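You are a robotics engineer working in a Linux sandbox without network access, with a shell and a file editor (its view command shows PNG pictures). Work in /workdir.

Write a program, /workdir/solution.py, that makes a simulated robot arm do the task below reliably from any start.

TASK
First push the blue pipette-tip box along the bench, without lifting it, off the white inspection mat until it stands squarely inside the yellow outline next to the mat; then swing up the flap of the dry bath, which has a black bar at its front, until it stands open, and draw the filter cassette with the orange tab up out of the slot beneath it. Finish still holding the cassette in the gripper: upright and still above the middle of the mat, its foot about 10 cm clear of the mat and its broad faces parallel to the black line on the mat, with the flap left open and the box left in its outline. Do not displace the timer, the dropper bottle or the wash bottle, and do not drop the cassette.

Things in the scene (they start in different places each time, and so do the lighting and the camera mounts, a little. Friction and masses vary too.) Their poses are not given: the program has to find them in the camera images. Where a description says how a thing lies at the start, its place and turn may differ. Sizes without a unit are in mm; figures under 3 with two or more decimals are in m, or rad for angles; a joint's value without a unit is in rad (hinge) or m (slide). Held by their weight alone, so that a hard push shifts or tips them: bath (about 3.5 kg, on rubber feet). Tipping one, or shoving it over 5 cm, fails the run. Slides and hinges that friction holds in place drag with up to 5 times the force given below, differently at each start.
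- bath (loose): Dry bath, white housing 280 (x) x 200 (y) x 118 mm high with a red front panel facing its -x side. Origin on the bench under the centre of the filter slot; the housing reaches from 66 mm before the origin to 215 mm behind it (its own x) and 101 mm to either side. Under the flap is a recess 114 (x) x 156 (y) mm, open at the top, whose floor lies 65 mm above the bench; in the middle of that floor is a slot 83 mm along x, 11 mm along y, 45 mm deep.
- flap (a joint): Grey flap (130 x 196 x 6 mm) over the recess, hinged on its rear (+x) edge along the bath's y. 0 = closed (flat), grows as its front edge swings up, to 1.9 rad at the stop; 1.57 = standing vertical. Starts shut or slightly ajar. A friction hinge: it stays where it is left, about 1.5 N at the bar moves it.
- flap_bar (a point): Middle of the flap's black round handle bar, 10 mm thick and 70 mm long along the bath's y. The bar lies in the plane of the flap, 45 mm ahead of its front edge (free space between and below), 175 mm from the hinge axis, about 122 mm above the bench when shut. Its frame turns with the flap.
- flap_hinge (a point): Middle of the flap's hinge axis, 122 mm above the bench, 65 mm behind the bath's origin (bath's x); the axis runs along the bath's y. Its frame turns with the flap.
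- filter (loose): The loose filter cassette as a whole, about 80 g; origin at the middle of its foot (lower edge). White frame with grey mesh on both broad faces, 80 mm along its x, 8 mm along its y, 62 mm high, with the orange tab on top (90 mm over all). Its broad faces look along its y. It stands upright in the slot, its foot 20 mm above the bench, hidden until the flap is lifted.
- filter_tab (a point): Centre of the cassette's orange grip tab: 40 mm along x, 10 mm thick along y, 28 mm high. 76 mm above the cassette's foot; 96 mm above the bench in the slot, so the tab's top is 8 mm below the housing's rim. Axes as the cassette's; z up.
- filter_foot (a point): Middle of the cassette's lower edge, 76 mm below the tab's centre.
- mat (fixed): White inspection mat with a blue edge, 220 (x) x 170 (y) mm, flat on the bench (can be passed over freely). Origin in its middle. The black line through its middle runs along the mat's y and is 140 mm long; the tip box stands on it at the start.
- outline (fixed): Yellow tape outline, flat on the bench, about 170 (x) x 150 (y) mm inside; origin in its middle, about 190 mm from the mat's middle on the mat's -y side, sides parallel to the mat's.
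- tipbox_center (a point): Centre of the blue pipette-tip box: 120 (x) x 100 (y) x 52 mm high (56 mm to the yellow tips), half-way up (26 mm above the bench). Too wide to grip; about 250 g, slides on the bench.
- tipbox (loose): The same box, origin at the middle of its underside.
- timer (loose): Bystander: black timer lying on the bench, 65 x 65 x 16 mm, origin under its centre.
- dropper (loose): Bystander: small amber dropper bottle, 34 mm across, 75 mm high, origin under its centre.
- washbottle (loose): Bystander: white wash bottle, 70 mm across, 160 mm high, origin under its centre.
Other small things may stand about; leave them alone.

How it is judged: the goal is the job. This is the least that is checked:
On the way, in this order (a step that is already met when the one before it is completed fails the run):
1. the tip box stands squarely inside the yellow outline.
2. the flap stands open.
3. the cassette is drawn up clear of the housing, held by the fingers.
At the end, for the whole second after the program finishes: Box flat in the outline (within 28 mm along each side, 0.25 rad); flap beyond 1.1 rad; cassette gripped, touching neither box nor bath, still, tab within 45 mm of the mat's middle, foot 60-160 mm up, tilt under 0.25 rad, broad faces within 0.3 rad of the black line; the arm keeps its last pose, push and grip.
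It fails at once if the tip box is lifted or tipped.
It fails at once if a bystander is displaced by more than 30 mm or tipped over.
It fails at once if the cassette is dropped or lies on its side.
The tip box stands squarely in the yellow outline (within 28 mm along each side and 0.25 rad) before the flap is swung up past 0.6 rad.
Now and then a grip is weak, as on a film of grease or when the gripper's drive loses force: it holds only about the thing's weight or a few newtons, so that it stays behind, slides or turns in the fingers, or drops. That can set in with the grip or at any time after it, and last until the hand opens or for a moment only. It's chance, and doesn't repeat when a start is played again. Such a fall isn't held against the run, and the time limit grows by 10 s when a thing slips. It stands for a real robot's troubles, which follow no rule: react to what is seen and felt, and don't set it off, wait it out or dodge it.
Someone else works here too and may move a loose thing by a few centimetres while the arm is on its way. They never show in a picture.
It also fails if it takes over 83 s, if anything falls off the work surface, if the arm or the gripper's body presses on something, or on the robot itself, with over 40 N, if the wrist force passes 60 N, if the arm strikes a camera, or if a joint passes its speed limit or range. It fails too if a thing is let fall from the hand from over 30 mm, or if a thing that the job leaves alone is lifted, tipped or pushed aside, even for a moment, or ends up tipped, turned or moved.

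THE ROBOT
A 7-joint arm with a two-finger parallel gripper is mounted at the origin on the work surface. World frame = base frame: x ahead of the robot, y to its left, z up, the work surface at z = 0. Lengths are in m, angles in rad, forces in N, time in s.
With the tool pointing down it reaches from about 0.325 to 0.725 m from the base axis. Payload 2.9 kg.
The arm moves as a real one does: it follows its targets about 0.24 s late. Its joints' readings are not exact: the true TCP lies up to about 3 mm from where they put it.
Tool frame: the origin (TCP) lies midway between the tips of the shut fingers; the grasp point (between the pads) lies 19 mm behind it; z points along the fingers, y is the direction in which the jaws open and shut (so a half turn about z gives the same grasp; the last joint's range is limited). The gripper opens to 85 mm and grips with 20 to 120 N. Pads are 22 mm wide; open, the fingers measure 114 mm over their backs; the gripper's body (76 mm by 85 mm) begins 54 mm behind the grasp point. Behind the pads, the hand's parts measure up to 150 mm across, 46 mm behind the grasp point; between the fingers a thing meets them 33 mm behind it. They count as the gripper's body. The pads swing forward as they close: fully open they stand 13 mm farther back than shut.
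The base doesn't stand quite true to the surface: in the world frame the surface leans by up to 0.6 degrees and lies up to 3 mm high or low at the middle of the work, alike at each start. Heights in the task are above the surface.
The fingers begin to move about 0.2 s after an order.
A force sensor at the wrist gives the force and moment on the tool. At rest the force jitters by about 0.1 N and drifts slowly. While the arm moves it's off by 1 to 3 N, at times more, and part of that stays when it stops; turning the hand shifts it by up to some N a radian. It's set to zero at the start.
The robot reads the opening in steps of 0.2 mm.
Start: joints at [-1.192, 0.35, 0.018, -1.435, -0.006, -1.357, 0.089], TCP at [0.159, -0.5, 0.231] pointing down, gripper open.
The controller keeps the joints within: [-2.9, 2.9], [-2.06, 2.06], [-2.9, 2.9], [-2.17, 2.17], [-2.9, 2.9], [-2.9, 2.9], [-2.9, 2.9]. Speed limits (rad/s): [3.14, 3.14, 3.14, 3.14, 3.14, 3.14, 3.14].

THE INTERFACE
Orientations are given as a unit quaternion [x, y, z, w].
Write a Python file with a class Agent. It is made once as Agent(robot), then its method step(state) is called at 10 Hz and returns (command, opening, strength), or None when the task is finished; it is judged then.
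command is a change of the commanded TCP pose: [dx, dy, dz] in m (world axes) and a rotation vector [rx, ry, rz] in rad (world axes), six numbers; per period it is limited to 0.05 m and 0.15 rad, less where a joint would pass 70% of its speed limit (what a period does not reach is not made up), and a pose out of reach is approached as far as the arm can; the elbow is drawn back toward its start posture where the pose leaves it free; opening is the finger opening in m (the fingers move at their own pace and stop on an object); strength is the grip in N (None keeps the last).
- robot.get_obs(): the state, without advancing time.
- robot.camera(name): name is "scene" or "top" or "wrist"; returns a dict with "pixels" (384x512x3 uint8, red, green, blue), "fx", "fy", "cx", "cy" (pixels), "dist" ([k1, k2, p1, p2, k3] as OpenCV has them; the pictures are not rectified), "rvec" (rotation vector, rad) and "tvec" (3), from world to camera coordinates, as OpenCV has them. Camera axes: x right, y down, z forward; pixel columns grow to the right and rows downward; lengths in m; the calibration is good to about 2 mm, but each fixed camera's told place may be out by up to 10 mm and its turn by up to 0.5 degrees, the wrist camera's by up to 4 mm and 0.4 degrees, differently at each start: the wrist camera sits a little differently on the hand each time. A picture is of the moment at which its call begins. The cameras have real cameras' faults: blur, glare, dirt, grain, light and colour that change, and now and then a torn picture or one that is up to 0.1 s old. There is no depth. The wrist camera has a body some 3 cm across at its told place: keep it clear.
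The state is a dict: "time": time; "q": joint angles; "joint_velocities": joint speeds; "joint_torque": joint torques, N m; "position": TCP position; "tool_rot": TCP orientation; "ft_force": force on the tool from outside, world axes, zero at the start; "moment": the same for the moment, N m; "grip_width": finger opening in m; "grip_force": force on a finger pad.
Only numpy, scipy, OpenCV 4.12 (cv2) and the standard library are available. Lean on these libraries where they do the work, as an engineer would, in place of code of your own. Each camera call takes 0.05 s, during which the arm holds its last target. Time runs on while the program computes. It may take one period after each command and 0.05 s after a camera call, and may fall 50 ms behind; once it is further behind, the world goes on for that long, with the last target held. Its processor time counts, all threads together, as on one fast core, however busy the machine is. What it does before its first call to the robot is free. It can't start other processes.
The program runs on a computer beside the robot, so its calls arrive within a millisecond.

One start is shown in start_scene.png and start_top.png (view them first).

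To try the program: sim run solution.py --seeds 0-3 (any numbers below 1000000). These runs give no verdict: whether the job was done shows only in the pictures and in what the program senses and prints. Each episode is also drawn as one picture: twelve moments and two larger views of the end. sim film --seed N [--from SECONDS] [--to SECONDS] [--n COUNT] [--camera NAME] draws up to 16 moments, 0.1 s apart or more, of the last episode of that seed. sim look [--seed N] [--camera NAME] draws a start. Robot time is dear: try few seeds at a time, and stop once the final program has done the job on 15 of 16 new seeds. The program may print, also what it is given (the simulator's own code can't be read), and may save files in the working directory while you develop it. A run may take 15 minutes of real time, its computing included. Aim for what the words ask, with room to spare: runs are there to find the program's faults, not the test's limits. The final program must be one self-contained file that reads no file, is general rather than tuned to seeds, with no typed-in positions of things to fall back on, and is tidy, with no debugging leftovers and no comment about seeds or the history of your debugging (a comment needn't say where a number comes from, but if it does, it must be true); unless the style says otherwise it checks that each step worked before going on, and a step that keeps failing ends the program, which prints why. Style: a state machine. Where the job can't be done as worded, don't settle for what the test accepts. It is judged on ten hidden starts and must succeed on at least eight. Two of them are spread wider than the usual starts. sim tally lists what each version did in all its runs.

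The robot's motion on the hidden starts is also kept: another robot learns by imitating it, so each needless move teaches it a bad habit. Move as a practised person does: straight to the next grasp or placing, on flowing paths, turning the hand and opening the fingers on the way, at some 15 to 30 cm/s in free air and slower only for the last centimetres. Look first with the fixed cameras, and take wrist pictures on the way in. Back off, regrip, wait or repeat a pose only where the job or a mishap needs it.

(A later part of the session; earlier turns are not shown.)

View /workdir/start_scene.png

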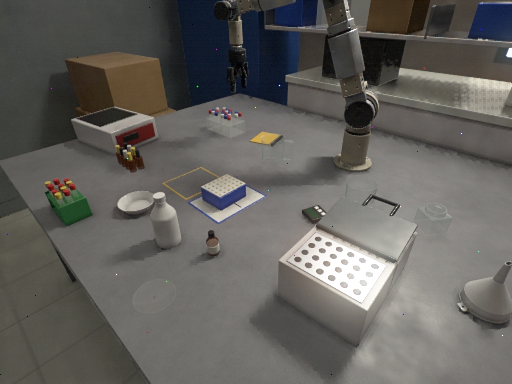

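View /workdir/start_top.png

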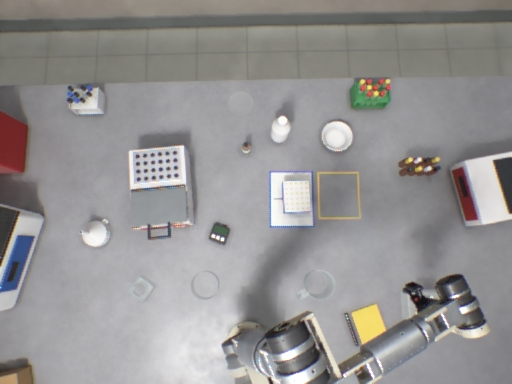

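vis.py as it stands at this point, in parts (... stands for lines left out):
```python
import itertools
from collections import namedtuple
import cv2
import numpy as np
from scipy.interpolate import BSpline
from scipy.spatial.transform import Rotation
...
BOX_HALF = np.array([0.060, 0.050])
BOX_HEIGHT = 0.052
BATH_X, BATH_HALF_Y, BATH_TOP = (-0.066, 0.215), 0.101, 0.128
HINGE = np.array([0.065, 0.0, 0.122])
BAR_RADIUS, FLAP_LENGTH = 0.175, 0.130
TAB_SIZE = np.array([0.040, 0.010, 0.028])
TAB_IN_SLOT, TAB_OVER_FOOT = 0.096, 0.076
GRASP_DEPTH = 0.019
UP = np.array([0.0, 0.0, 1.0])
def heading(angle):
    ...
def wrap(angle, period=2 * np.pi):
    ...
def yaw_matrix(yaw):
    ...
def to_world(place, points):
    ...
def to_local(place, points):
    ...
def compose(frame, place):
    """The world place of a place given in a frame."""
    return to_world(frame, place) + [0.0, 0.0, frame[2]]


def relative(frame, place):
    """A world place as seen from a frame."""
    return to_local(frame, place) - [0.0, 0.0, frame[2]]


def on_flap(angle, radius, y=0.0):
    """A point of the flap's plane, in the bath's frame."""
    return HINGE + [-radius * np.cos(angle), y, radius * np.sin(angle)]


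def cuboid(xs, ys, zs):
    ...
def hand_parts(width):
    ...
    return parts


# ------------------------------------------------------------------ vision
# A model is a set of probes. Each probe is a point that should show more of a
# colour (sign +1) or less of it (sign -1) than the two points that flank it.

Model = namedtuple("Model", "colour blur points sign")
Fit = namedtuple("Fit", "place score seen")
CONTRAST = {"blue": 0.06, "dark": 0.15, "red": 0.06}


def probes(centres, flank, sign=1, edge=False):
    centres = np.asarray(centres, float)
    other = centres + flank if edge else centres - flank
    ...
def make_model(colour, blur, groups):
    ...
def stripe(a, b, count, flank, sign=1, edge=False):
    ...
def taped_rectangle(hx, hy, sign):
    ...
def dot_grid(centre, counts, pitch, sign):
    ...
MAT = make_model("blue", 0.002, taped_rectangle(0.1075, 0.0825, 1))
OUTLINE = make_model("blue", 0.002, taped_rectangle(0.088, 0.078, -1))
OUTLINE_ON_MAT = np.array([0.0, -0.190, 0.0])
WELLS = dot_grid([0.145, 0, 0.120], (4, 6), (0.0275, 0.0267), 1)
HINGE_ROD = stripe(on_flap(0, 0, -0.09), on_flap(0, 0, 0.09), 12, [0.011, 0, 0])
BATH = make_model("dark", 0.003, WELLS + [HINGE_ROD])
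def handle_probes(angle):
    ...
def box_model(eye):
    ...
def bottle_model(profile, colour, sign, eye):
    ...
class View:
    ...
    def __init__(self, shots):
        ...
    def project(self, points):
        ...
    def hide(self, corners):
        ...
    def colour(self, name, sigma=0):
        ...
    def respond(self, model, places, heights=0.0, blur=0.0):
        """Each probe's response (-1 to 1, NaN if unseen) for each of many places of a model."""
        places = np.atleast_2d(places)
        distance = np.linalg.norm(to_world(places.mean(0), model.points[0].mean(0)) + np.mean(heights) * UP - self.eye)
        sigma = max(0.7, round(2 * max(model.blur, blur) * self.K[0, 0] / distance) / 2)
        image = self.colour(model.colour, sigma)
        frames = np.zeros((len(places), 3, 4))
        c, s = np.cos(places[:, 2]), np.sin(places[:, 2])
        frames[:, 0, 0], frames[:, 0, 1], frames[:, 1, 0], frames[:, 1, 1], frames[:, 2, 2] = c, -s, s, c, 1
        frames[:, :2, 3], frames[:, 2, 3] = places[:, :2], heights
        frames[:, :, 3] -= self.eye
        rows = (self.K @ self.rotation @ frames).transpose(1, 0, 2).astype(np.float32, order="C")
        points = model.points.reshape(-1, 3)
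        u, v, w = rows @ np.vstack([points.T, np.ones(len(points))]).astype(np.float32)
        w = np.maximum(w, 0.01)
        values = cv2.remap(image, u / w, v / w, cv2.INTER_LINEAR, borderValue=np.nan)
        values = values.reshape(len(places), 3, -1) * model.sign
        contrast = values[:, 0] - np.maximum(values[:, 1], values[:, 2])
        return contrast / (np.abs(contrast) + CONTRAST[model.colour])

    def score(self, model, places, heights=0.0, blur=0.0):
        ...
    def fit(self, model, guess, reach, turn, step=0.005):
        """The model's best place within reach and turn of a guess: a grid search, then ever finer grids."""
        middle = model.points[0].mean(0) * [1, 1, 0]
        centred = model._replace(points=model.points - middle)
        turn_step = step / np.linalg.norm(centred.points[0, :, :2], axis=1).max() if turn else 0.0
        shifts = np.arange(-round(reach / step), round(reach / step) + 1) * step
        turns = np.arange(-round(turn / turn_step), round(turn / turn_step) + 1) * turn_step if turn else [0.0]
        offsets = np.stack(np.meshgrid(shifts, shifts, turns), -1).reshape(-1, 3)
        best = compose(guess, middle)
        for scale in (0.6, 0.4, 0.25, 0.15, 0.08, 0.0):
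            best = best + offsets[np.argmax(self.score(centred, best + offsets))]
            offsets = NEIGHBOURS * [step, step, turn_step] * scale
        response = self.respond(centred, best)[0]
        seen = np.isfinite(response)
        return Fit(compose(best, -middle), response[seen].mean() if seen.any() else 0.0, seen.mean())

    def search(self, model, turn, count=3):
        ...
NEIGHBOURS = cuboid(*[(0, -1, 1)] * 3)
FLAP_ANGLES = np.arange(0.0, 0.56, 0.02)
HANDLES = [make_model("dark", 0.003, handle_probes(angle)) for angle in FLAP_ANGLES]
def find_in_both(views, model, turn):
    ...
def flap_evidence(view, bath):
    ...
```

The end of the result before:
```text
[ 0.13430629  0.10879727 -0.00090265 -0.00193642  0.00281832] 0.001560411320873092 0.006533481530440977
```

```bash
cd /workdir; cat > solution.py <<'E'
"""Push the tip box into its outline, swing up the dry bath's flap, draw the filter cassette and hold it over the mat.

The program is a state machine (class Agent). Each state is a generator that yields once per control period and
returns the next state. Things are found by fitting small 3-D models to the pictures: first with the two fixed
cameras, then with the wrist camera while the hand is on its way.
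"""
import itertools
from collections import Counter, namedtuple

import cv2
import numpy as np
from scipy.interpolate import BSpline
from scipy.spatial.transform import Rotation

cv2.setNumThreads(1)

# ---------------------------------------------------------------------------------------------------- geometry
# A "place" is (x, y, yaw) on the bench. A hand "pose" is (x, y, z, azimuth, tilt_x, tilt_y): the tool points down
# with its x axis (the camera's side) at the azimuth, and is then turned by the horizontal rotation vector "tilt".

BOX_HALF, BOX_HEIGHT = np.array([0.060, 0.050]), 0.052
OUTLINE_ON_MAT = np.array([0.0, -0.190, 0.0])
BATH_X, BATH_HALF_Y, BATH_TOP = (-0.070, 0.215), 0.101, 0.128
HINGE = np.array([0.065, 0.0, 0.122])
BAR_RADIUS, FLAP_LENGTH = 0.175, 0.130
TAB_HALF = np.array([0.020, 0.005, 0.014])
TAB_IN_SLOT, TAB_OVER_FOOT = 0.096, 0.076

GRASP_DEPTH, PAD_HALF = 0.019, 0.011
SHOULDER, WRIST_TO_TCP = np.array([0.0, 0.0, 0.228]), 0.313
WRIST_RANGE = (0.405, 0.770)        # comfortable distances from shoulder to wrist
LAST_JOINT_ROOM = 2.80
ARM_LAG = 0.24

UP = np.array([0.0, 0.0, 1.0])
FLAT = np.array([1.0, 1.0, 0.0])


def heading(angle):
    return np.array([np.cos(angle), np.sin(angle), 0.0])


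def wrap(angle, period=2 * np.pi):
    return (angle + period / 2) % period - period / 2


def yaw_matrix(yaw):
    c, s = np.cos(yaw), np.sin(yaw)
    return np.array([[c, -s, 0.0], [s, c, 0.0], [0.0, 0.0, 1.0]])


def to_world(place, points):
    return np.asarray(points) @ yaw_matrix(place[2]).T + place * FLAT


def to_local(place, points):
    return (np.asarray(points) - place * FLAT) @ yaw_matrix(place[2])


def compose(frame, place):
    """The world place of a place given in a frame."""
    return to_world(frame, place) + frame * UP


def relative(frame, place):
    """A world place as seen from a frame."""
    return to_local(frame, place) - frame * UP


def lattice(xs, ys, zs):
    return np.stack(np.meshgrid(xs, ys, zs, indexing="ij"), -1).reshape(-1, 3).astype(float)


def distance_outside(place, xs, half_y, points):
    """Level distance from points to a rectangle that spans xs and +-half_y in a place's frame."""
    x, y, _ = np.moveaxis(to_local(place, points), -1, 0)
    dx, dy = np.maximum(xs[0] - x, x - xs[1]), np.abs(y) - half_y
    return np.hypot(np.maximum(dx, 0), np.maximum(dy, 0)) + np.minimum(np.maximum(dx, dy), 0)


def on_flap(angle, radius, y=0.0):
    """A point of the flap's plane, in the bath's frame."""
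    return HINGE + [-radius * np.cos(angle), y, radius * np.sin(angle)]


def rotation_of(pose):
    return Rotation.from_rotvec([pose[4], pose[5], 0.0]) * Rotation.from_euler("xz", [np.pi, pose[3]])


def hand_pose(point, azimuth, lean=0.0, towards=0.0, depth=0.0):
    """The pose that has `point` at `depth` behind the TCP, with the wrist leaning in the direction `towards`."""
    pose = np.array([*point, azimuth, *(lean * heading(towards + np.pi / 2)[:2])])
    return advanced(pose, depth)


def shifted(pose, offset):
    return pose + np.r_[offset, 0.0, 0.0, 0.0]


def advanced(pose, distance):
    """The pose moved along its own fingers."""
    return shifted(pose, rotation_of(pose).apply(UP) * distance)


def at_height(pose, z):
    return shifted(pose, (z - pose[2]) * UP)


def wrist_distance(pose):
    return np.linalg.norm(advanced(pose, -WRIST_TO_TCP)[:3] - SHOULDER)


def within_reach(pose):
    """The pose, with the wrist leaning away from the base or toward it if the arm would be too folded or stretched."""
    distance = wrist_distance(pose)
    lean = (np.clip(distance, *WRIST_RANGE) - distance) / (0.9 * WRIST_TO_TCP)
    return pose + np.r_[np.zeros(4), lean * heading(np.arctan2(pose[1], pose[0]) + np.pi / 2)[:2]]


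def fingertip_depth(width):
    """Tool z of the fingertips, which swing back as they open."""
    return -0.013 * (width / 0.085) ** 2.5


def finger_corners(width, side):
    tip = fingertip_depth(width)
    return lattice((-PAD_HALF, PAD_HALF), side * (width / 2 + np.array([0.0, 0.015])), (tip, tip - 0.040))


def hand_points(width):
    """Points that outline the fingers, their links and the gripper's body, in the tool frame."""
    tip, back, knuckle = fingertip_depth(width), width / 2 + 0.015, 0.064 + 0.13 * width
    across = np.linspace(-1, 1, 9)
    return np.vstack([
        lattice((-PAD_HALF, PAD_HALF), (-back, -width / 2, width / 2, back), tip - np.linspace(0, 0.040, 4)),
        lattice((-0.020, 0.020), across * (back + 0.008), [tip - 0.044]),
        lattice((-0.020, 0.0, 0.020), across * knuckle, (-0.060, -0.075, -0.095)),
        lattice((-0.038, 0.038), across * 0.043, np.linspace(-0.073, -0.150, 6))])


# ------------------------------------------------------------------------------------------------------ models
# A model is a set of probes. Each probe is a point that should show more of a colour (sign +1), or less of it
# (sign -1), than the two points that flank it. A probe on an edge has both flanks on one side.

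Model = namedtuple("Model", "colour blur points sign")
Fit = namedtuple("Fit", "place score seen")
CONTRAST = {"blue": 0.06, "dark": 0.15, "orange": 0.25}


def probes(centres, flank, sign=1, edge=False):
    other = centres + flank if edge else centres - flank
    return np.stack([centres, centres + flank, other]), np.full(len(centres), sign)


def stripe(a, b, count, flank, sign=1, edge=False):
    return probes(np.linspace(a, b, 2 * count + 1)[1::2], np.asarray(flank), sign, edge)


def make_model(colour, blur, groups):
    points, signs = zip(*groups)
    return Model(colour, blur, np.concatenate(points, 1), np.concatenate(signs).astype(np.float32))


def taped_rectangle(hx, hy, sign):
    return [group for s in (1, -1) for group in (
        stripe([s * hx, -hy, 0], [s * hx, hy, 0], 10, [0.009, 0, 0], sign),
        stripe([-hx, s * hy, 0], [hx, s * hy, 0], 10, [0, 0.009, 0], sign))]


def dot_grid(centre, counts, pitch, sign):
    xs, ys = [(np.arange(n) - (n - 1) / 2) * p for n, p in zip(counts, pitch)]
    dots = lattice(xs, ys, [0.0]) + centre
    return [probes(dots, np.array([pitch[0] / 2, 0, 0]), sign), probes(dots, np.array([0, pitch[1] / 2, 0]), sign)]


def handle_probes(angle):
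    outward = on_flap(angle, 0.011) - HINGE
    bar = stripe(on_flap(angle, BAR_RADIUS, -0.028), on_flap(angle, BAR_RADIUS, 0.028), 14, outward)
    return [bar] + [stripe(on_flap(angle, FLAP_LENGTH, y), on_flap(angle, 0.170, y), 9, [0, 0.011, 0])
                    for y in (-0.035, 0.035)]


def box_model(eye):
    """The yellow tips, and the rims of those blue sides that face the eye (given in the box's frame)."""
    groups = dot_grid([0, 0, 0.056], (6, 5), (0.019, 0.019), -1)
    for axis, side in itertools.product((0, 1), (1, -1)):
        normal, along = side * np.eye(3)[axis], np.eye(3)[1 - axis]
        middle, half = normal * BOX_HALF[axis], along * BOX_HALF[1 - axis]
        sight = eye - middle - UP * BOX_HEIGHT / 2
        facing = normal @ sight / np.linalg.norm(sight)
        if facing < 0.2:
            continue
        inset = min(0.003 / facing, 0.010)
        for z, out in ((inset, -UP), (BOX_HEIGHT - inset, UP)):
            groups.append(stripe(middle - half + z * UP, middle + half + z * UP, 10, 2 * inset * out, edge=True))
        for end in (1, -1):
            if end * along @ eye < BOX_HALF[1 - axis]:
                foot = middle + end * (half - 0.004 * along)
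                groups.append(stripe(foot, foot + BOX_HEIGHT * UP, 6, 0.008 * end * along, edge=True))
    return make_model("blue", 0.002, groups)


def wash_bottle_model(eye):
    """The silhouette of the white bottle as seen from the eye (given relative to the bottle)."""
    profile = [(0.030, 0.0), (0.035, 0.004), (0.035, 0.055), (0.035, 0.110), (0.016, 0.135), (0.016, 0.156),
               (0.012, 0.160)]
    around = np.array([heading(a) for a in np.arange(0, 2 * np.pi, 0.1)])
    groups = []
    for (r0, z0), (r1, z1) in zip(profile, profile[1:]):
        normals = (around * (z1 - z0) + UP * (r0 - r1)) / np.hypot(z1 - z0, r1 - r0)
        facing = normals @ eye > 0
        rim = facing != np.roll(facing, 1)
        for share in (0.1, 0.3, 0.5, 0.7, 0.9):
            surface = around[rim] * (r0 + share * (r1 - r0)) + UP * (z0 + share * (z1 - z0))
            groups.append(probes(surface - 0.004 * normals[rim], 0.009 * normals[rim], -1, edge=True))
    return make_model("dark", 0.003, groups)


def pads_model(width):
    """The inner edges of the two pads, in the tool frame."""
    tip, groups = fingertip_depth(width), []
    for side in (1, -1):
        y, inward = side * (width / 2 + 0.0012), [0, -side * 0.0024, 0]
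        groups.append(stripe([-0.008, y, tip - 0.001], [0.006, y, tip - 0.001], 8, inward, edge=True))
        groups.append(stripe([0.006, y, tip - 0.001], [0.006, y + side * 0.004, tip - 0.001], 4, [0.006, 0, 0],
                             edge=True))
    return make_model("dark", 0.0007, groups)


MAT = make_model("blue", 0.002, taped_rectangle(0.1075, 0.0825, 1))
OUTLINE = make_model("blue", 0.002, taped_rectangle(0.088, 0.078, -1))
WELLS = dot_grid([0.145, 0, 0.120], (4, 6), (0.0275, 0.0267), 1)
HINGE_ROD = stripe(on_flap(0, 0, -0.09), on_flap(0, 0, 0.09), 12, [0.011, 0, 0])
BATH = make_model("dark", 0.003, WELLS + [HINGE_ROD])
FLAP_ANGLES = np.arange(0.0, 1.91, 0.02)
HANDLES = [make_model("dark", 0.003, handle_probes(angle)) for angle in FLAP_ANGLES]
NEIGHBOURS = lattice(*[(0, -1, 1)] * 3)


# ------------------------------------------------------------------------------------------------------ vision

class View:
    """One undistorted picture (the median, if three are given) with its projection and its colour maps."""

    _maps = {}

    def __init__(self, shots):
        shot = shots[0]
        pixels = shot["pixels"]
        if len(shots) == 3:
            a, b, c = (s["pixels"] for s in shots)
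            pixels = np.maximum(np.minimum(a, b), np.minimum(np.maximum(a, b), c))
        self.K = np.array([[shot["fx"], 0, shot["cx"]], [0, shot["fy"], shot["cy"]], [0, 0, 1]])
        key = (shot["fx"], *shot["dist"])
        if key not in self._maps:
            self._maps[key] = cv2.initUndistortRectifyMap(
                self.K, np.asarray(shot["dist"]), None, self.K, pixels.shape[1::-1], cv2.CV_16SC2)
        self.pixels = cv2.remap(pixels, *self._maps[key], cv2.INTER_LINEAR, borderMode=cv2.BORDER_REPLICATE)
        self.rotation = Rotation.from_rotvec(shot["rvec"]).as_matrix()
        self.eye = -self.rotation.T @ shot["tvec"]
        self.hidden = np.zeros(pixels.shape[:2], np.uint8)
        self._colours = {}

    def move_to_frame(self, origin, rotation):
        """From now on, points are given in the frame with this origin and rotation."""
        self.eye = rotation.inv().apply(self.eye - origin)
        self.rotation = self.rotation @ rotation.as_matrix()

    def project(self, points):
        image = (np.asarray(points) - self.eye) @ (self.K @ self.rotation).T
        return image[..., :2] / image[..., 2:]

    def on_level(self, pixel, z):
        """Where a pixel's ray meets the level z."""
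        ray = self.rotation.T @ np.linalg.solve(self.K, [*pixel, 1.0])
        return self.eye + ray * (z - self.eye[2]) / ray[2]

    def hide(self, corners):
        hull = cv2.convexHull(self.project(corners).astype(np.int32))
        cv2.fillConvexPoly(self.hidden, hull, 1)

    def colour(self, name, sigma=0):
        """A colour map blurred by sigma pixels, NaN where the hand hides the scene; or, for sigma 0, the raw map."""
        if (name, sigma) not in self._colours:
            if sigma:
                image = cv2.GaussianBlur(self.colour(name), (0, 0), sigma)
                image[self.hidden > 0] = np.nan
            else:
                r, g, b = cv2.split(self.pixels.astype(np.float32))
                if name == "dark":
                    image = -cv2.log(cv2.max(r, g) + 20)
                else:
                    excess = b - (r + g) / 2 if name == "blue" else r - (g + b) / 2
                    image = excess / ((r + g + b) / 3 + 20)
            self._colours[name, sigma] = image
        return self._colours[name, sigma]

    def respond(self, model, places):
        """Each probe's response (-1 to 1, NaN if unseen) for each of many places of a model."""
        distance = np.linalg.norm(to_world(places.mean(0), model.points[0].mean(0)) - self.eye)
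        image = self.colour(model.colour, max(0.7, round(model.blur * self.K[0, 0] / distance)))
        frames = np.zeros((len(places), 3, 4))
        c, s = np.cos(places[:, 2]), np.sin(places[:, 2])
        frames[:, 0, 0], frames[:, 0, 1], frames[:, 1, 0], frames[:, 1, 1], frames[:, 2, 2] = c, -s, s, c, 1
        frames[:, :, 3] = places * FLAT - self.eye
        rows = (self.K @ self.rotation @ frames).transpose(1, 0, 2).astype(np.float32, order="C")
        points = model.points.reshape(-1, 3)
        u, v, w = rows @ np.vstack([points.T, np.ones(len(points))]).astype(np.float32)
        w = np.maximum(w, 0.01)
        values = cv2.remap(image, u / w, v / w, cv2.INTER_LINEAR, borderValue=np.nan)
        values = values.reshape(len(places), 3, -1) * model.sign
        contrast = values[:, 0] - np.maximum(values[:, 1], values[:, 2])
        return contrast / (np.abs(contrast) + CONTRAST[model.colour])

    def score(self, model, places):
        places = np.atleast_2d(places)
        return np.concatenate([cv2.patchNaNs(self.respond(model, places[i:i + 128]), 0).mean(1)
                               for i in range(0, len(places), 128)])

    def visible_share(self, model, place):
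        return np.isfinite(self.respond(model, place[None])).mean()

    def fit(self, model, guess, reach, turn, step=0.005):
        """The model's best place within reach and turn of a guess: a grid search, then ever finer grids."""
        middle = model.points[0].mean(0) * FLAT
        centred = model._replace(points=model.points - middle)
        turn_step = step / np.linalg.norm(centred.points[0, :, :2], axis=1).max() if turn else 0.0
        shifts = np.arange(-round(reach / step), round(reach / step) + 1) * step
        turns = np.arange(-round(turn / turn_step), round(turn / turn_step) + 1) * turn_step if turn else [0.0]
        best, offsets = compose(guess, middle), lattice(shifts, shifts, turns)
        for scale in (0.6, 0.4, 0.25, 0.15, 0.08, 0.0):
            best = best + offsets[np.argmax(self.score(centred, best + offsets))]
            offsets = NEIGHBOURS * [step, step, turn_step] * scale
        response = self.respond(centred, best[None])[0]
        seen = np.isfinite(response)
        return Fit(compose(best, -middle), response[seen].mean() if seen.any() else 0.0, seen.mean())

    def search(self, model, turn):
        """The two likeliest places of a flat model in the whole work area, by correlating a top-down picture."""
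        cell = 0.005
        xs, ys = np.arange(0.10, 1.0, cell), np.arange(-0.60, 0.70, cell)
        middle = model.points[0].mean(0)
        pixels = self.project(lattice(xs, ys, [middle[2]])).reshape(len(xs), len(ys), 2).astype(np.float32)
        flat = cv2.remap(self.colour(model.colour, 0.7), pixels, None, cv2.INTER_LINEAR,
                         borderMode=cv2.BORDER_REPLICATE)
        half = int(np.linalg.norm(model.points - middle, axis=2).max() / cell) + 2
        flat = np.pad(np.tanh((flat - cv2.GaussianBlur(flat, (0, 0), 2.0)) / CONTRAST[model.colour]), half)
        found = []
        for yaw in np.arange(-turn, turn + 0.01, 0.06):
            kernel = np.zeros((2 * half + 1,) * 2, np.float32)
            cells = np.rint((model.points - middle) @ yaw_matrix(yaw).T / cell).astype(int) + half
            np.add.at(kernel, (cells[..., 0], cells[..., 1]), np.outer([2, -1, -1], model.sign))
            _, peak, _, (j, i) = cv2.minMaxLoc(cv2.matchTemplate(flat, kernel, cv2.TM_CCORR))
            found.append((peak, compose(np.array([xs[i], ys[j], yaw]), -middle * FLAT)))
        return [place for _, place in sorted(found, key=lambda f: -f[0])[:2]]

    def fit_box(self, guess, reach, turn):
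        return self.fit(box_model(to_local(guess, self.eye)), guess, reach, turn, 0.006)

    def flap_evidence(self, bath, low, high):
        """How well the handle shows at each of FLAP_ANGLES from low to high (0 elsewhere)."""
        return np.array([self.score(handle, bath)[0] if low <= angle <= high else 0.0
                         for angle, handle in zip(FLAP_ANGLES, HANDLES)])

    def orange_mask(self, around, radius):
        """The orange pixels within a radius of a point."""
        middle = self.project(around)
        window = np.zeros_like(self.hidden)
        size = radius * self.K[0, 0] / np.linalg.norm(around - self.eye)
        cv2.circle(window, tuple(int(c) for c in middle), int(size), 1, -1)
        hue, saturation, value = cv2.split(cv2.cvtColor(cv2.GaussianBlur(self.pixels, (0, 0), 1.0), cv2.COLOR_RGB2HSV))
        mask = window & (hue >= 5) & (hue <= 27) & (saturation > 110) & (value > 45)
        return cv2.morphologyEx(mask, cv2.MORPH_OPEN, np.ones((3, 3), np.uint8))

    def find_tab(self, around, radius):
        """The place of the upright tab, whose centre lies at the height of `around`; None if it doesn't show."""
        count, labels, stats, centres = cv2.connectedComponentsWithStats(self.orange_mask(around, radius))
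        if count < 2:
            return None
        blob = 1 + np.argmax(stats[1:, cv2.CC_STAT_AREA])
        return stats[blob, cv2.CC_STAT_AREA], centres[blob], labels == blob


def find_in_both(views, model, turn):
    """A flat model's fit in each of the fixed views, for the candidate that they bear out best together."""
    candidates = [view.fit(model, place, 0.005, 0.04) for view in views for place in view.search(model, turn)]
    candidates.sort(key=lambda fit: -fit.score * fit.seen)
    distinct = [fit for i, fit in enumerate(candidates)
                if all(np.linalg.norm(fit.place - other.place) > 0.04 for other in candidates[:i])]
    return max(([view.fit(model, fit.place, 0.030, 0.0) for view in views] for fit in distinct[:2]),
               key=lambda fits: sum(fit.score * fit.seen for fit in fits))


def find_bottles(top, box, bath, outline):
    """The bottles that stand near the box, as (position, radius, height), from the top view."""
    span = np.arange(-0.22, 0.22, 0.005)
    spots = to_world(box, lattice(span, span, [0.0]))
    free = np.minimum(distance_outside(bath, (BATH_X[0] - 0.02, BATH_X[1]), BATH_HALF_Y, spots),
                      distance_outside(box, (-BOX_HALF[0], BOX_HALF[0]), BOX_HALF[1], spots))
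    bottles = []

    scores = top.score(wash_bottle_model(top.eye - to_world(box, [0.12, 0, 0.08])), spots) * (free > 0.035)
    if scores.max() > 0.48:
        bottles.append((spots[scores.argmax()], 0.035, 0.160))

    r, g, b = cv2.split(cv2.GaussianBlur(top.pixels.astype(np.float32), (0, 0), 2.2))
    amber = (r - (g + b) / 2) / ((r + g + b) / 3 + 20)
    ring = np.array([[0.0, 0.0]] + [9 * heading(a)[:2] for a in np.arange(12) * np.pi / 6])
    pixels = (top.project(spots + 0.045 * UP)[:, None] + ring).astype(np.float32)
    values = cv2.remap(amber, pixels, None, cv2.INTER_LINEAR)
    scores = (values[:, 0] - np.sort(values[:, 1:])[:, 8]) * (free > 0.015)
    scores *= distance_outside(outline, (-0.10, 0.10), 0.09, spots) > 0.02
    for _ in range(2):
        spot = spots[scores.argmax()]
        if scores.max() > 0.055:
            bottles.append((spot, 0.017, 0.075))
        scores *= np.linalg.norm(spots - spot, axis=1) > 0.04
    return bottles


class Track:
    """A place kept up to date by sightings. One that disagrees is believed only when the next one repeats it."""

    def __init__(self, place):
        self.place = place
        self.doubt = None
        self.sightings = 0

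    @staticmethod
    def agree(a, b):
        return np.linalg.norm((a - b)[:2]) < 0.007 and abs(a[2] - b[2]) < 0.07

    def update(self, place):
        if self.agree(place, self.place):
            self.place, self.doubt = (self.place + place) / 2, None
            self.sightings += 1
        elif self.doubt is not None and self.agree(place, self.doubt):
            self.place, self.doubt = (self.doubt + place) / 2, None
            self.sightings += 2
        else:
            self.doubt = place


# ------------------------------------------------------------------------------------------------------ motion

FREE_SPEED, NEAR_SPEED, ACCELERATION = 0.28, 0.06, 0.5
TURN_RADIUS = 0.25                  # a turn of one radian counts as this much path
POSE_SCALE = np.array([1, 1, 1, TURN_RADIUS, TURN_RADIUS, TURN_RADIUS])
MAX_STRIDE = 0.036


class Arm:
    """Turns poses into the robot's incremental commands, and follows smooth paths through poses."""

    def __init__(self, state):
        self.read(state)
        x_axis = self.rotation.apply([1.0, 0.0, 0.0])
        self.pose = np.r_[self.position, np.arctan2(x_axis[1], x_axis[0]), 0.0, 0.0]
        self.opening, self.strength = self.width, 20.0
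        self.speed, self.period = 0.0, 0.1
        self.touching = False
        self._sent = self.position, self.rotation
        self._trim = np.zeros(3)
        self._history = [(self.time, *self.position)]

    def read(self, state):
        self.time = state["time"]
        self.position = np.asarray(state["position"])
        self.rotation = Rotation.from_quat(state["tool_rot"])
        self.force = np.asarray(state["ft_force"])
        self.width = state["grip_width"]

    def command(self, now):
        """The command that takes the robot's target to self.pose. A slow trim removes the servo's standing error."""
        times, *past = np.array(self._history[-8:]).T
        if self.speed < 0.1 and not self.touching:
            expected = np.array([np.interp(self.time - ARM_LAG, times, axis) for axis in past])
            self._trim += 0.12 * np.clip(expected - self.position, -0.005, 0.005)
        self._history.append((now + 0.1, *self.pose[:3]))
        position, rotation = self.pose[:3] + self._trim, rotation_of(self.pose)
        change = np.r_[position - self._sent[0], (rotation * self._sent[1].inv()).as_rotvec()]
        self._sent = position, rotation
        return change, float(self.opening), float(self.strength)

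    def follow(self, route, speed=FREE_SPEED, slow=0.0, end_speed=0.0):
        """Go along the B-spline from the present pose through route(), yielding the path left, once a period.

        route() is asked anew in each period, so the path follows what is seen on the way. The last `slow` metres
        are taken at NEAR_SPEED.
        """
        start, u = self.pose, 0.0
        samples = np.linspace(0, 1, 120)
        while True:
            points = np.array([start, *route()])
            degree = min(2, len(points) - 1)
            knots = np.r_[[0.0] * degree, np.linspace(0, 1, len(points) - degree + 1), [1.0] * degree]
            spline = BSpline(knots, points, degree)
            length = np.r_[0, np.cumsum(np.linalg.norm(np.diff(spline(samples), axis=0) * POSE_SCALE, axis=1))]
            done = np.interp(u, samples, length)
            left = length[-1] - done
            self.speed = min(speed, self.speed + ACCELERATION * self.period,
                             np.sqrt(NEAR_SPEED ** 2 + ACCELERATION * max(left - slow, 0)) if slow else speed,
                             np.sqrt(end_speed ** 2 + ACCELERATION * left) + 0.005)
            stride = min(self.speed * self.period, MAX_STRIDE)
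            off_path = np.linalg.norm((spline(u) - self.pose) * POSE_SCALE)
            progress = min(left, stride * np.clip(1.5 - off_path / 0.008, 0.0, 1.0) if slow else stride)
            u = np.interp(done + progress, length, samples)
            change = spline(u) - self.pose
            size = np.linalg.norm(change * POSE_SCALE)
            limit = min(stride + 0.010, MAX_STRIDE)
            self.pose = self.pose + change * limit / max(size, limit)
            yield left - progress
            if progress >= left and size <= limit:
                self.speed = min(self.speed, end_speed)
                return

    def wait(self, seconds):
        self.speed, until = 0.0, self.time + seconds
        while self.time < until - 0.01:
            yield

    def yield_to(self, force):
        """Stop where the hand is, giving way a little to a force."""
        self.speed = 0.0
        self.pose = np.r_[self.position + 0.004 * force / np.linalg.norm(force), self.pose[3:]]


# ----------------------------------------------------------------------------------------------------- pushing

PUSH_HEIGHT, PUSH_SPEED = 0.028, 0.12
Stance = namedtuple("Stance", "side lean shift opening gap")


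def push_pose(box, stance, gap=0.0):
    """The hand with both fingers `gap` from one side of the box (side 0 is its +y side), the camera over the box."""
    frame = box + stance.side * np.pi / 2 * UP
    back = (BOX_HALF[1 - stance.side % 2] + gap + PAD_HALF / np.cos(stance.lean)
            + (BOX_HEIGHT - PUSH_HEIGHT) * np.tan(stance.lean))
    azimuth = frame[2] - np.pi / 2
    return hand_pose(to_world(frame, [stance.shift, back, PUSH_HEIGHT]), azimuth, stance.lean, azimuth)


def clearance(points, bath, flap, bottles):
    """The least level distance from points of the hand to the bath and the bottles."""
    handle = on_flap(flap, BAR_RADIUS + 0.005)
    low = points[points[:, 2] < max(BATH_TOP, on_flap(flap, FLAP_LENGTH)[2]) + 0.010]
    gaps = [distance_outside(bath, BATH_X, BATH_HALF_Y, low), distance_outside(bath, (handle[0], 0), 0.040, low)]
    for spot, radius, height in bottles:
        gaps.append(np.linalg.norm((points[points[:, 2] < height + 0.006] - spot)[:, :2], axis=1) - radius)
    return np.concatenate(gaps).min()


def choose_stance(box, goal, bath, flap, bottles):
    """How to stand behind the box: upright and centred if there is room, else leaning over it or set aside."""
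    way = to_local(box, goal * FLAT)
    side = int(np.rint(wrap(np.arctan2(way[1], way[0]) + np.pi / 2) / (np.pi / 2)))
    best = None
    for lean, shift, opening, gap in itertools.product(
            (0.0, 0.12, 0.24, 0.36), (0.0, -0.010, 0.010), (0.050, 0.034), (0.016, 0.009)):
        stance = Stance(side, lean, shift, opening, gap)
        cost = 0.02 * lean + 0.5 * abs(shift) + 0.3 * (0.050 - opening) + 1.2 * (0.016 - gap)
        if best and cost >= best[0]:
            continue
        poses = [push_pose(box, stance, gap)] + [push_pose(box + k * (goal - box), stance) for k in (0.4, 0.7, 1.0)]
        points = np.vstack([rotation_of(pose).apply(hand_points(opening)) + pose[:3] for pose in poses])
        room = clearance(points, bath, flap, bottles)
        cost += max(0.0, 0.025 - room) + 2 * max(0.0, 0.012 - room)
        if not best or cost < best[0]:
            best = cost, stance
    return best[1]


# ----------------------------------------------------------------------------------------------- state machine

TRAVEL_HEIGHT = 0.23
BAR_OPENING, BAR_PLAY, TAB_OPENING = 0.034, 0.014, 0.040
FLAP_GOAL, FLAP_PUSHABLE, LEAN = 1.76, 0.75, 0.33
FOOT_CLEARANCE = 0.100
BUMP_FORCE = 12.0
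MAX_TRIES = 4


class GiveUp(Exception):
    """A step keeps failing."""


class Agent:
    def __init__(self, robot):
        self.robot = robot
        self.arm = None
        self.tries = Counter()
        self.camera_offset = 0.0
        self.program = self.run()

    def step(self, state):
        if self.arm is None:
            self.arm = Arm(state)
        else:
            self.arm.period = np.clip(state["time"] - self.arm.time, 0.1, 0.15)
            self.arm.read(state)
        if next(self.program, "finished") == "finished":
            return None
        return self.arm.command(self.robot.get_obs()["time"])

    def run(self):
        state = self.survey
        try:
            while state is not None:
                print(f"{self.arm.time:5.1f} s  {state.__name__}")
                state = yield from state()
        except GiveUp as reason:
            print(f"Stopped in {state.__name__}: {reason}")

    def retry(self, state, reason):
        """The state to go back to after a failed check, unless that has happened too often."""
        self.tries[state.__name__] += 1
        if self.tries[state.__name__] >= MAX_TRIES:
            raise GiveUp(reason)
        print(f"         {reason}; trying again")
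        return state

    # Sensing

    def fixed_view(self, name, count=1):
        return View([self.robot.camera(name) for _ in range(count)])

    def wrist_view(self, tool_frame=False):
        """A wrist picture with the camera's sideways offset put right and the fingers masked."""
        self.arm.read(self.robot.get_obs())
        view = View([self.robot.camera("wrist")])
        position, rotation = self.arm.position, self.arm.rotation
        view.eye += rotation.apply([0.0, self.camera_offset, 0.0])
        for side in (1, -1):
            view.hide(rotation.apply(finger_corners(self.arm.width, side)) + position)
        view.hide(rotation.apply(lattice((0.0, 0.012), (-0.10, 0.08), (-0.045, -0.070))) + position)
        if tool_frame:
            view.move_to_frame(position, rotation)
        return view

    def calibrate_wrist_camera(self):
        """Find how far the camera sits to one side of its told place, from where the pads show."""
        view = self.wrist_view(tool_frame=True)
        view.hidden[:] = 0
        fit = view.fit(pads_model(self.arm.width), np.zeros(3), 0.005, 0.0, 0.001)
        if fit.score > 0.3:
            self.camera_offset -= fit.place[1]

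    def sight_box(self):
        """Update the mat and the box from a wrist picture."""
        view = self.wrist_view()
        if view.visible_share(MAT, self.mat.place) > 0.6:
            fit = view.fit(MAT, self.mat.place, 0.025 if self.mat.sightings < 2 else 0.008, 0.02)
            if fit.score > 0.35:
                before = self.mat.place
                self.mat.update(fit.place)
                for track in (self.box, self.bath):
                    if not track.sightings:
                        track.place = compose(self.mat.place, relative(before, track.place))
        if view.visible_share(box_model(UP), self.box.place) > 0.8:
            fit = view.fit_box(self.box.place, 0.006, 0.08)
            if fit.score < 0.45 or not Track.agree(fit.place, self.box.place):
                fit = view.fit_box(self.box.place, 0.054, 0.3)
            else:
                fit = view.fit_box(fit.place, 0.042, 0.0)
            if fit.score > 0.25 and fit.seen > 0.8:
                self.box.update(view.fit_box(fit.place, 0.0, 0.03).place)

    def sight_bath_from_afar(self):
        """Follow the bath with the scene camera, in case it has been moved."""
        fit = self.fixed_view("scene").fit(BATH, self.bath_in_scene, 0.054, 0.2, 0.006)
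        if fit.score > 0.45 and not Track.agree(fit.place, self.bath_in_scene):
            self.bath = Track(compose(self.bath.place, relative(self.bath_in_scene, fit.place)))
            self.bath_in_scene = fit.place

    def sight_bar(self):
        """Update the bath and the flap's angle from a wrist picture."""
        view = self.wrist_view()
        model = make_model("dark", 0.003, WELLS + [HINGE_ROD] + handle_probes(self.flap))
        if view.visible_share(model, self.bath.place) < 0.3:
            return
        fit = view.fit(model, self.bath.place, 0.048, 0.1, 0.006)
        handle = view.fit(make_model("dark", 0.003, handle_probes(self.flap)), fit.place, 0.006, 0.0, 0.003)
        if fit.score > 0.35 and handle.score > 0.3 and handle.seen > 0.5:
            self.bath.update(fit.place)

    @property
    def goal(self):
        return compose(self.mat.place, self.outline_on_mat)

    def plan_push(self):
        bottles = [(to_world(self.mat.place, spot), *size) for spot, *size in self.bottles_on_mat]
        self.stance = choose_stance(self.box.place, self.goal, self.bath.place, self.flap, bottles)
        return relative(self.mat.place, self.box.place)

    # States

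    def survey(self):
        """Find everything with the fixed cameras. What one camera sees is tied to the mat as that camera sees it."""
        self.calibrate_wrist_camera()
        views = top, scene = self.fixed_view("top", 3), self.fixed_view("scene")
        mats = find_in_both(views, MAT, 0.6)
        mats = [view.fit(MAT, fit.place, 0.0, 0.02) for view, fit in zip(views, mats)]
        baths = find_in_both(views, BATH, 1.2)
        baths = [view.fit(BATH, fit.place, 0.0, 0.02) for view, fit in zip(views, baths)]
        outlines = [view.fit(OUTLINE, compose(mat.place, OUTLINE_ON_MAT), 0.025, 0.0) for view, mat in zip(views, mats)]
        boxes = [view.fit_box(mat.place, 0.048, 0.5) for view, mat in zip(views, mats)]

        on_mat = {}
        for name, fits in (("mat", mats), ("bath", baths), ("outline", outlines), ("box", boxes)):
            best = 0 if fits[0].score > min(0.3, fits[1].score) else 1
            if fits[best].score < 0.15:
                yield from self.arm.wait(0.3)
                return self.retry(self.survey, f"the {name} doesn't show in the fixed cameras")
            on_mat[name] = relative(mats[best].place, fits[best].place)
        mat = mats[0 if mats[0].score > min(0.2, mats[1].score) else 1].place
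        self.mat, self.bath, self.box = (Track(compose(mat, on_mat[name])) for name in ("mat", "bath", "box"))
        self.outline_on_mat = on_mat["outline"] * FLAT
        self.bath_in_scene = baths[1].place
        self.flap = FLAP_ANGLES[np.argmax(scene.flap_evidence(baths[1].place, 0.0, 0.6)
                                          + 0.3 * top.flap_evidence(baths[0].place, 0.0, 0.6))]
        self.bottles_on_mat = [(to_local(mat, spot), *size)
                               for spot, *size in find_bottles(top, self.box.place, self.bath.place, self.goal)]
        return self.reach_box

    def reach_box(self):
        """Arc over the box and bring the fingers down behind it."""
        arm = self.arm
        planned_for = self.plan_push()
        start = arm.pose

        def route():
            behind = push_pose(self.box.place, self.stance, self.stance.gap)
            over = shifted(behind, 0.03 * heading(behind[3]))
            rise = [at_height(start, 0.16)] if start[2] < 0.15 else []
            return [within_reach(pose) for pose in
                    (*rise, at_height(over, 0.21), at_height(behind, 0.14), at_height(behind, 0.08), behind)]

        calm = arm.force
        for left in arm.follow(route, slow=0.045):
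            arm.opening = self.stance.opening
            if left < 0.45 and arm.position[2] > 0.065:
                self.sight_box()
                if not Track.agree(planned_for, relative(self.mat.place, self.box.place)):
                    planned_for = self.plan_push()
            if arm.position[2] > 0.14:
                calm = arm.force
            elif np.linalg.norm(arm.force - calm) > BUMP_FORCE:
                arm.yield_to(arm.force - calm)
                yield
                return self.retry(self.reach_box, "the hand met something on its way down to the box")
            yield
        return self.push_box

    def push_box(self):
        """Push with both fingers, squaring the box up during the first half of the way."""
        arm, box, goal = self.arm, self.box.place, self.goal
        places = [box] + [np.r_[box[:2] + along * (goal - box)[:2], box[2] + turned * (goal - box)[2]]
                          for along, turned in ((0.15, 0.2), (0.55, 1.0), (1.0, 1.0))]
        poses = [within_reach(push_pose(place, self.stance)) for place in places]
        calm = arm.force
        for _ in arm.follow(lambda: poses, PUSH_SPEED):
            if np.linalg.norm(arm.force - calm) > 2 * BUMP_FORCE:
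                arm.yield_to(arm.force - calm)
                yield
                self.box = Track(compose(box, to_local(box, (arm.position - poses[0][:3]) * FLAT + box * FLAT)))
                return self.retry(self.reach_box, "the push is blocked")
            yield
        yield from arm.wait(0.2)
        self.box = Track(goal)
        return self.check_box

    def check_box(self):
        """Lift the hand off the box, looking at how the box stands in the outline."""
        arm = self.arm
        back = -heading(arm.pose[3])
        poses = [shifted(arm.pose, 0.012 * back + 0.02 * UP), within_reach(shifted(arm.pose, 0.035 * back + 0.13 * UP))]
        for left in arm.follow(lambda: poses, end_speed=0.2):
            self.sight_box()
            yield
        for _ in range(4):
            if self.box.sightings >= 2:
                break
            self.sight_box()
            yield
        if self.box.sightings < 2:
            self.box = Track(self.fixed_view("scene").fit_box(self.box.place, 0.07, 0.5).place)
        error = relative(self.goal, self.box.place)
        print(f"         box off by {error[0] * 1e3:.0f}, {error[1] * 1e3:.0f} mm and {error[2]:.2f} rad")
        if np.abs(error[:2]).max() > 0.020 or abs(error[2]) > 0.17:
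            return self.retry(self.reach_box, "the box doesn't stand squarely in the outline")
        return self.reach_bar

    def bar_pose(self, angle):
        """The hand on the bar. It leans back as the flap rises, which keeps the top of the swing in reach."""
        bath = self.bath.place
        lean = LEAN * np.clip(angle / FLAP_GOAL, 0.0, 1.0) if angle > 0.3 else 0.0
        lean = LEAN * np.clip((angle - 0.3) / (FLAP_GOAL - 0.3), 0.0, 1.0)
        return hand_pose(to_world(bath, on_flap(angle, BAR_RADIUS)), bath[2] + self.bar_side * np.pi / 2,
                         lean, bath[2] + np.pi, GRASP_DEPTH)

    def reach_bar(self):
        """Cross to the bath and come down astride the flap's bar."""
        arm = self.arm
        self.sight_bath_from_afar()
        bar = to_world(self.bath.place, on_flap(self.flap, BAR_RADIUS))
        last_joint = np.arctan2(bar[1], bar[0]) + 0.1 - (self.bath.place[2] - np.pi / 2)
        self.bar_side = -1 if last_joint < LAST_JOINT_ROOM else 1
        start = arm.pose

        def route():
            grasp = self.bar_pose(self.flap)
            height = max(TRAVEL_HEIGHT, grasp[2] + 0.14)
            return [within_reach(at_height(start + 0.1 * (grasp - start), height)),
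                    within_reach(at_height(grasp, height)), advanced(grasp, -0.06), grasp]

        arm.opening, arm.strength = BAR_OPENING, 20.0
        calm = arm.force
        for left in arm.follow(route, slow=0.035):
            if left < 0.32:
                self.sight_bar()
            if left > 0.07:
                calm = arm.force
            elif np.linalg.norm(arm.force - calm) > BUMP_FORCE:
                arm.yield_to(arm.force - calm)
                yield
                return self.retry(self.reach_bar, "the hand met something on its way down to the bar")
            yield
        return self.grip_bar

    def close_fingers(self):
        """Shut the fingers and wait until they have stopped."""
        arm = self.arm
        arm.opening, began, before = 0.0, arm.time, arm.width
        while True:
            width = arm.width
            yield
            if (abs(arm.width - width) < 0.001 and arm.width < before - 0.002) or arm.time > began + 1.2:
                return

    def grip_bar(self):
        arm = self.arm
        self.calm = arm.force
        yield from self.close_fingers()
        arm.touching = True
        if not 0.006 < arm.width < 0.016:
            return self.retry(self.reach_bar, "the fingers missed the bar")
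        return self.swing_flap

    def swing_flap(self):
        """Carry the bar round the hinge, giving way to forces across the arc.

        Once the flap is steep enough to be pushed, the fingers leave the bar some play, so nothing can bind.
        """
        arm, bath = self.arm, self.bath.place
        angles = np.linspace(self.flap, FLAP_GOAL, 12)[1:]
        poses = [self.bar_pose(angle) for angle in angles]
        give = np.zeros(3)
        for _ in arm.follow(lambda: [shifted(pose, give) for pose in poses], 0.17):
            bar = to_local(bath, arm.position - arm.rotation.apply(UP) * GRASP_DEPTH) - HINGE
            angle = np.arctan2(bar[2], -bar[0])
            tangent = yaw_matrix(bath[2]) @ [np.sin(angle), 0.0, np.cos(angle)]
            force = arm.force - self.calm
            across = force - tangent * (force @ tangent)
            size = np.linalg.norm(across)
            give += across / max(size, 1e-6) * np.clip(0.0001 * (size - 5.0), 0.0, 0.002)
            if arm.opening == 0.0:
                if arm.width < 0.005:
                    arm.touching = False
                    return self.retry(self.reach_bar, "the bar slipped out of the fingers")
                if angle > FLAP_PUSHABLE:
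                    arm.opening = BAR_PLAY
            yield
        yield from arm.wait(0.2)
        self.flap = FLAP_GOAL
        arm.touching = False
        return self.reach_tab

    def tab_pose(self):
        tab = self.tab.place
        return hand_pose(tab * FLAT + (TAB_IN_SLOT + 0.002) * UP, tab[2], LEAN, tab[2] + np.pi, GRASP_DEPTH)

    def sight_tab(self):
        view = self.wrist_view()
        found = view.find_tab(self.tab.place * FLAT + TAB_IN_SLOT * UP, 0.06)
        if found and found[0] > 60:
            point = view.on_level(found[1], TAB_IN_SLOT)
            self.tab.update(np.r_[point[:2], self.tab.place[2]])

    def reach_tab(self):
        """Slip off the bar, turn the hand in front of the open flap and come down astride the tab."""
        arm = self.arm
        self.tab = Track(self.bath.place)
        start = arm.pose
        arm.opening = TAB_OPENING

        def route():
            grasp = self.tab_pose()
            front = shifted(grasp, -0.025 * heading(grasp[3]))
            clear = advanced(start, -0.065)
            turning = at_height(front, clear[2])
            turning[3] = 0.25 * start[3] + 0.75 * grasp[3]
            return [clear, turning, at_height(front, 0.23), at_height(grasp, 0.15), grasp]

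        calm = arm.force
        for left in arm.follow(route, slow=0.035):
            if left < 0.22 and arm.position[2] > 0.115:
                self.sight_tab()
            if left > 0.12:
                calm = arm.force
            elif np.linalg.norm(arm.force - calm) > BUMP_FORCE:
                arm.yield_to(arm.force - calm)
                yield
                raise GiveUp("bump")
            yield
        return self.grip_tab

    def grip_tab(self):
        arm = self.arm
        arm.strength = 50.0
        self.calm = arm.force
        yield from self.close_fingers()
        if not 0.007 < arm.width < 0.014:
            raise GiveUp("missed tab")
        return self.carry

    def carry(self):
        """Draw the cassette straight up, then take it past the flap to the mat, turning it on the way."""
        arm, bath, mat = self.arm, self.tab.place, self.mat.place
        grasp = arm.pose
        options = [hand_pose(mat * FLAT + (FOOT_CLEARANCE + TAB_OVER_FOOT + 0.002) * UP, azimuth, LEAN,
                             azimuth + np.pi, GRASP_DEPTH) for azimuth in (mat[2] - np.pi / 2, mat[2] + np.pi / 2)]
        end = min(options, key=lambda pose: abs(pose[3] - grasp[3]) + 50 * abs(within_reach(pose) - pose).max())
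        way = to_local(bath, mat * FLAT)
        aside = to_world(bath, [min(0.0, 0.6 * way[0]), 0.6 * way[1], 0.225])
        halfway = 0.4 * grasp[3] + 0.6 * end[3]
        poses = [at_height(grasp, 0.15), at_height(grasp, 0.225),
                 hand_pose(aside, halfway, LEAN, halfway + np.pi, GRASP_DEPTH), end]
        for left in arm.follow(lambda: poses, 0.22):
            self.wrist_view()
            yield
        yield from arm.wait(0.6)
        return None
E
cat > dev_tail.py <<'E'


import pickle as _pk, os as _os
_Agent = Agent
class _Rec:
    def __init__(s, r): s.r=r; s.pics=[]
    def get_obs(s): return s.r.get_obs()
    def camera(s, n):
        st=s.r.get_obs(); c=s.r.camera(n); s.pics.append((n,st,c)); return c
class Agent(_Agent):
    def __init__(s, robot):
        s._rec=_Rec(robot); s._log=[]; super().__init__(s._rec)
    def step(s, st):
        try: out=super().step(st)
        except Exception:
            import traceback; print(traceback.format_exc()); out=None
        g=lambda n: (getattr(s,n).place.copy(),getattr(s,n).sightings) if hasattr(s,n) else None
        s._log.append(dict(st=st,pose=s.arm.pose.copy(),op=s.arm.opening,trim=s.arm._trim.copy(),mat=g('mat'),box=g('box'),bath=g('bath'),tab=g('tab'),flap=getattr(s,'flap',None),npics=len(s._rec.pics),stance=tuple(getattr(s,'stance',())),co=s.camera_offset))
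        if len(s._log)%10==0 or out is None:
            with open(f'/workdir/data/run_{_os.getpid()}.pkl','ab') as f:
                a,b=getattr(s,'_done',(0,0)); _pk.dump((s._log[a:],s._rec.pics[b:]),f); s._done=(len(s._log),len(s._rec.pics))
        if len(s._log)==1: print('PID',_os.getpid())
        return out
E
cat > go.sh <<'E'
#!/bin/bash
cd /workdir; rm -f data/run_*.pkl; cat solution.py ${2:-} dev_tail.py > dev.py; sim run dev.py --seeds $1 > go.out
python3 - <<'P'
import re,os
t=open('go.out').read(); print(re.sub(r' *PID \d+\n','',t))
for s,p in re.findall(r'seed (\d+): (?!drawn).*?PID (\d+)',t,re.S):
    if os.path.exists(f'data/run_{p}.pkl'): os.replace(f'data/run_{p}.pkl',f'data/ep_{s}.pkl')
P
E
chmod +x go.sh; cat >> util.py <<'E'
np.set_printoptions(precision=3,suppress=True,linewidth=250)
def ep(s):
    L=[];P=[]
    with open(f'/workdir/data/ep_{s}.pkl','rb') as f:
        while True:
            try: a,b=pickle.load(f)
            except Exception: break
            L+=a;P+=b
    return L,P
def show(s,t0=0,t1=99,keys=('mat','box','bath','tab')):
    L,_=ep(s)
    for l in L:
        st=l['st']
        if t0<=st['time']<=t1: print('%5.2f'%st['time'],l['pose'][:4],st['position'],'F',st['ft_force'].round(1),'w %.1f %.0f'%(st['grip_width']*1e3,st['grip_force']),*[f"{k} {l[k][0]} {l[k][1]}" for k in keys if l[k]])
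def sheet(s,t0=0,t1=99,n=12,cam='wrist',out='m.png',cols=4):
    _,P=ep(s); P=[p for p in P if p[0]==cam and t0<=p[1]['time']<=t1]
    P=[P[i] for i in sorted(set(np.linspace(0,len(P)-1,n).round().astype(int)))]
    ims=[]
    for _,st,c in P:
        im=np.ascontiguousarray(c['pixels'][...,::-1]); cv2.putText(im,'%s: %.2f'%(s,st['time']),(5,20),0,.6,(0,0,255),2); ims.append(im)
    cv2.imwrite(out,grid(ims,cols))
E
./go.sh 0
```

```text
seed 0: ran (22.16 s, 0.36 s of it while the program computed)
  peaks (forces smoothed over 0.04 s; joint_speed as a share of its limit): {'wrist_N': 15.2, 'joint_speed': 0.29}
  printed:
      0.0 s  survey
      0.0 s  reach_box
      4.4 s  push_box
      6.5 s  check_box
             box off by -1, 1 mm and 0.00 rad
      7.4 s  reach_bar
     10.5 s  grip_bar
     11.0 s  swing_flap
     13.4 s  reach_tab
     16.6 s  grip_tab
     17.2 s  carry
seed 0 drawn, picture: /workdir/pics/film_52_0.png
1 run
```

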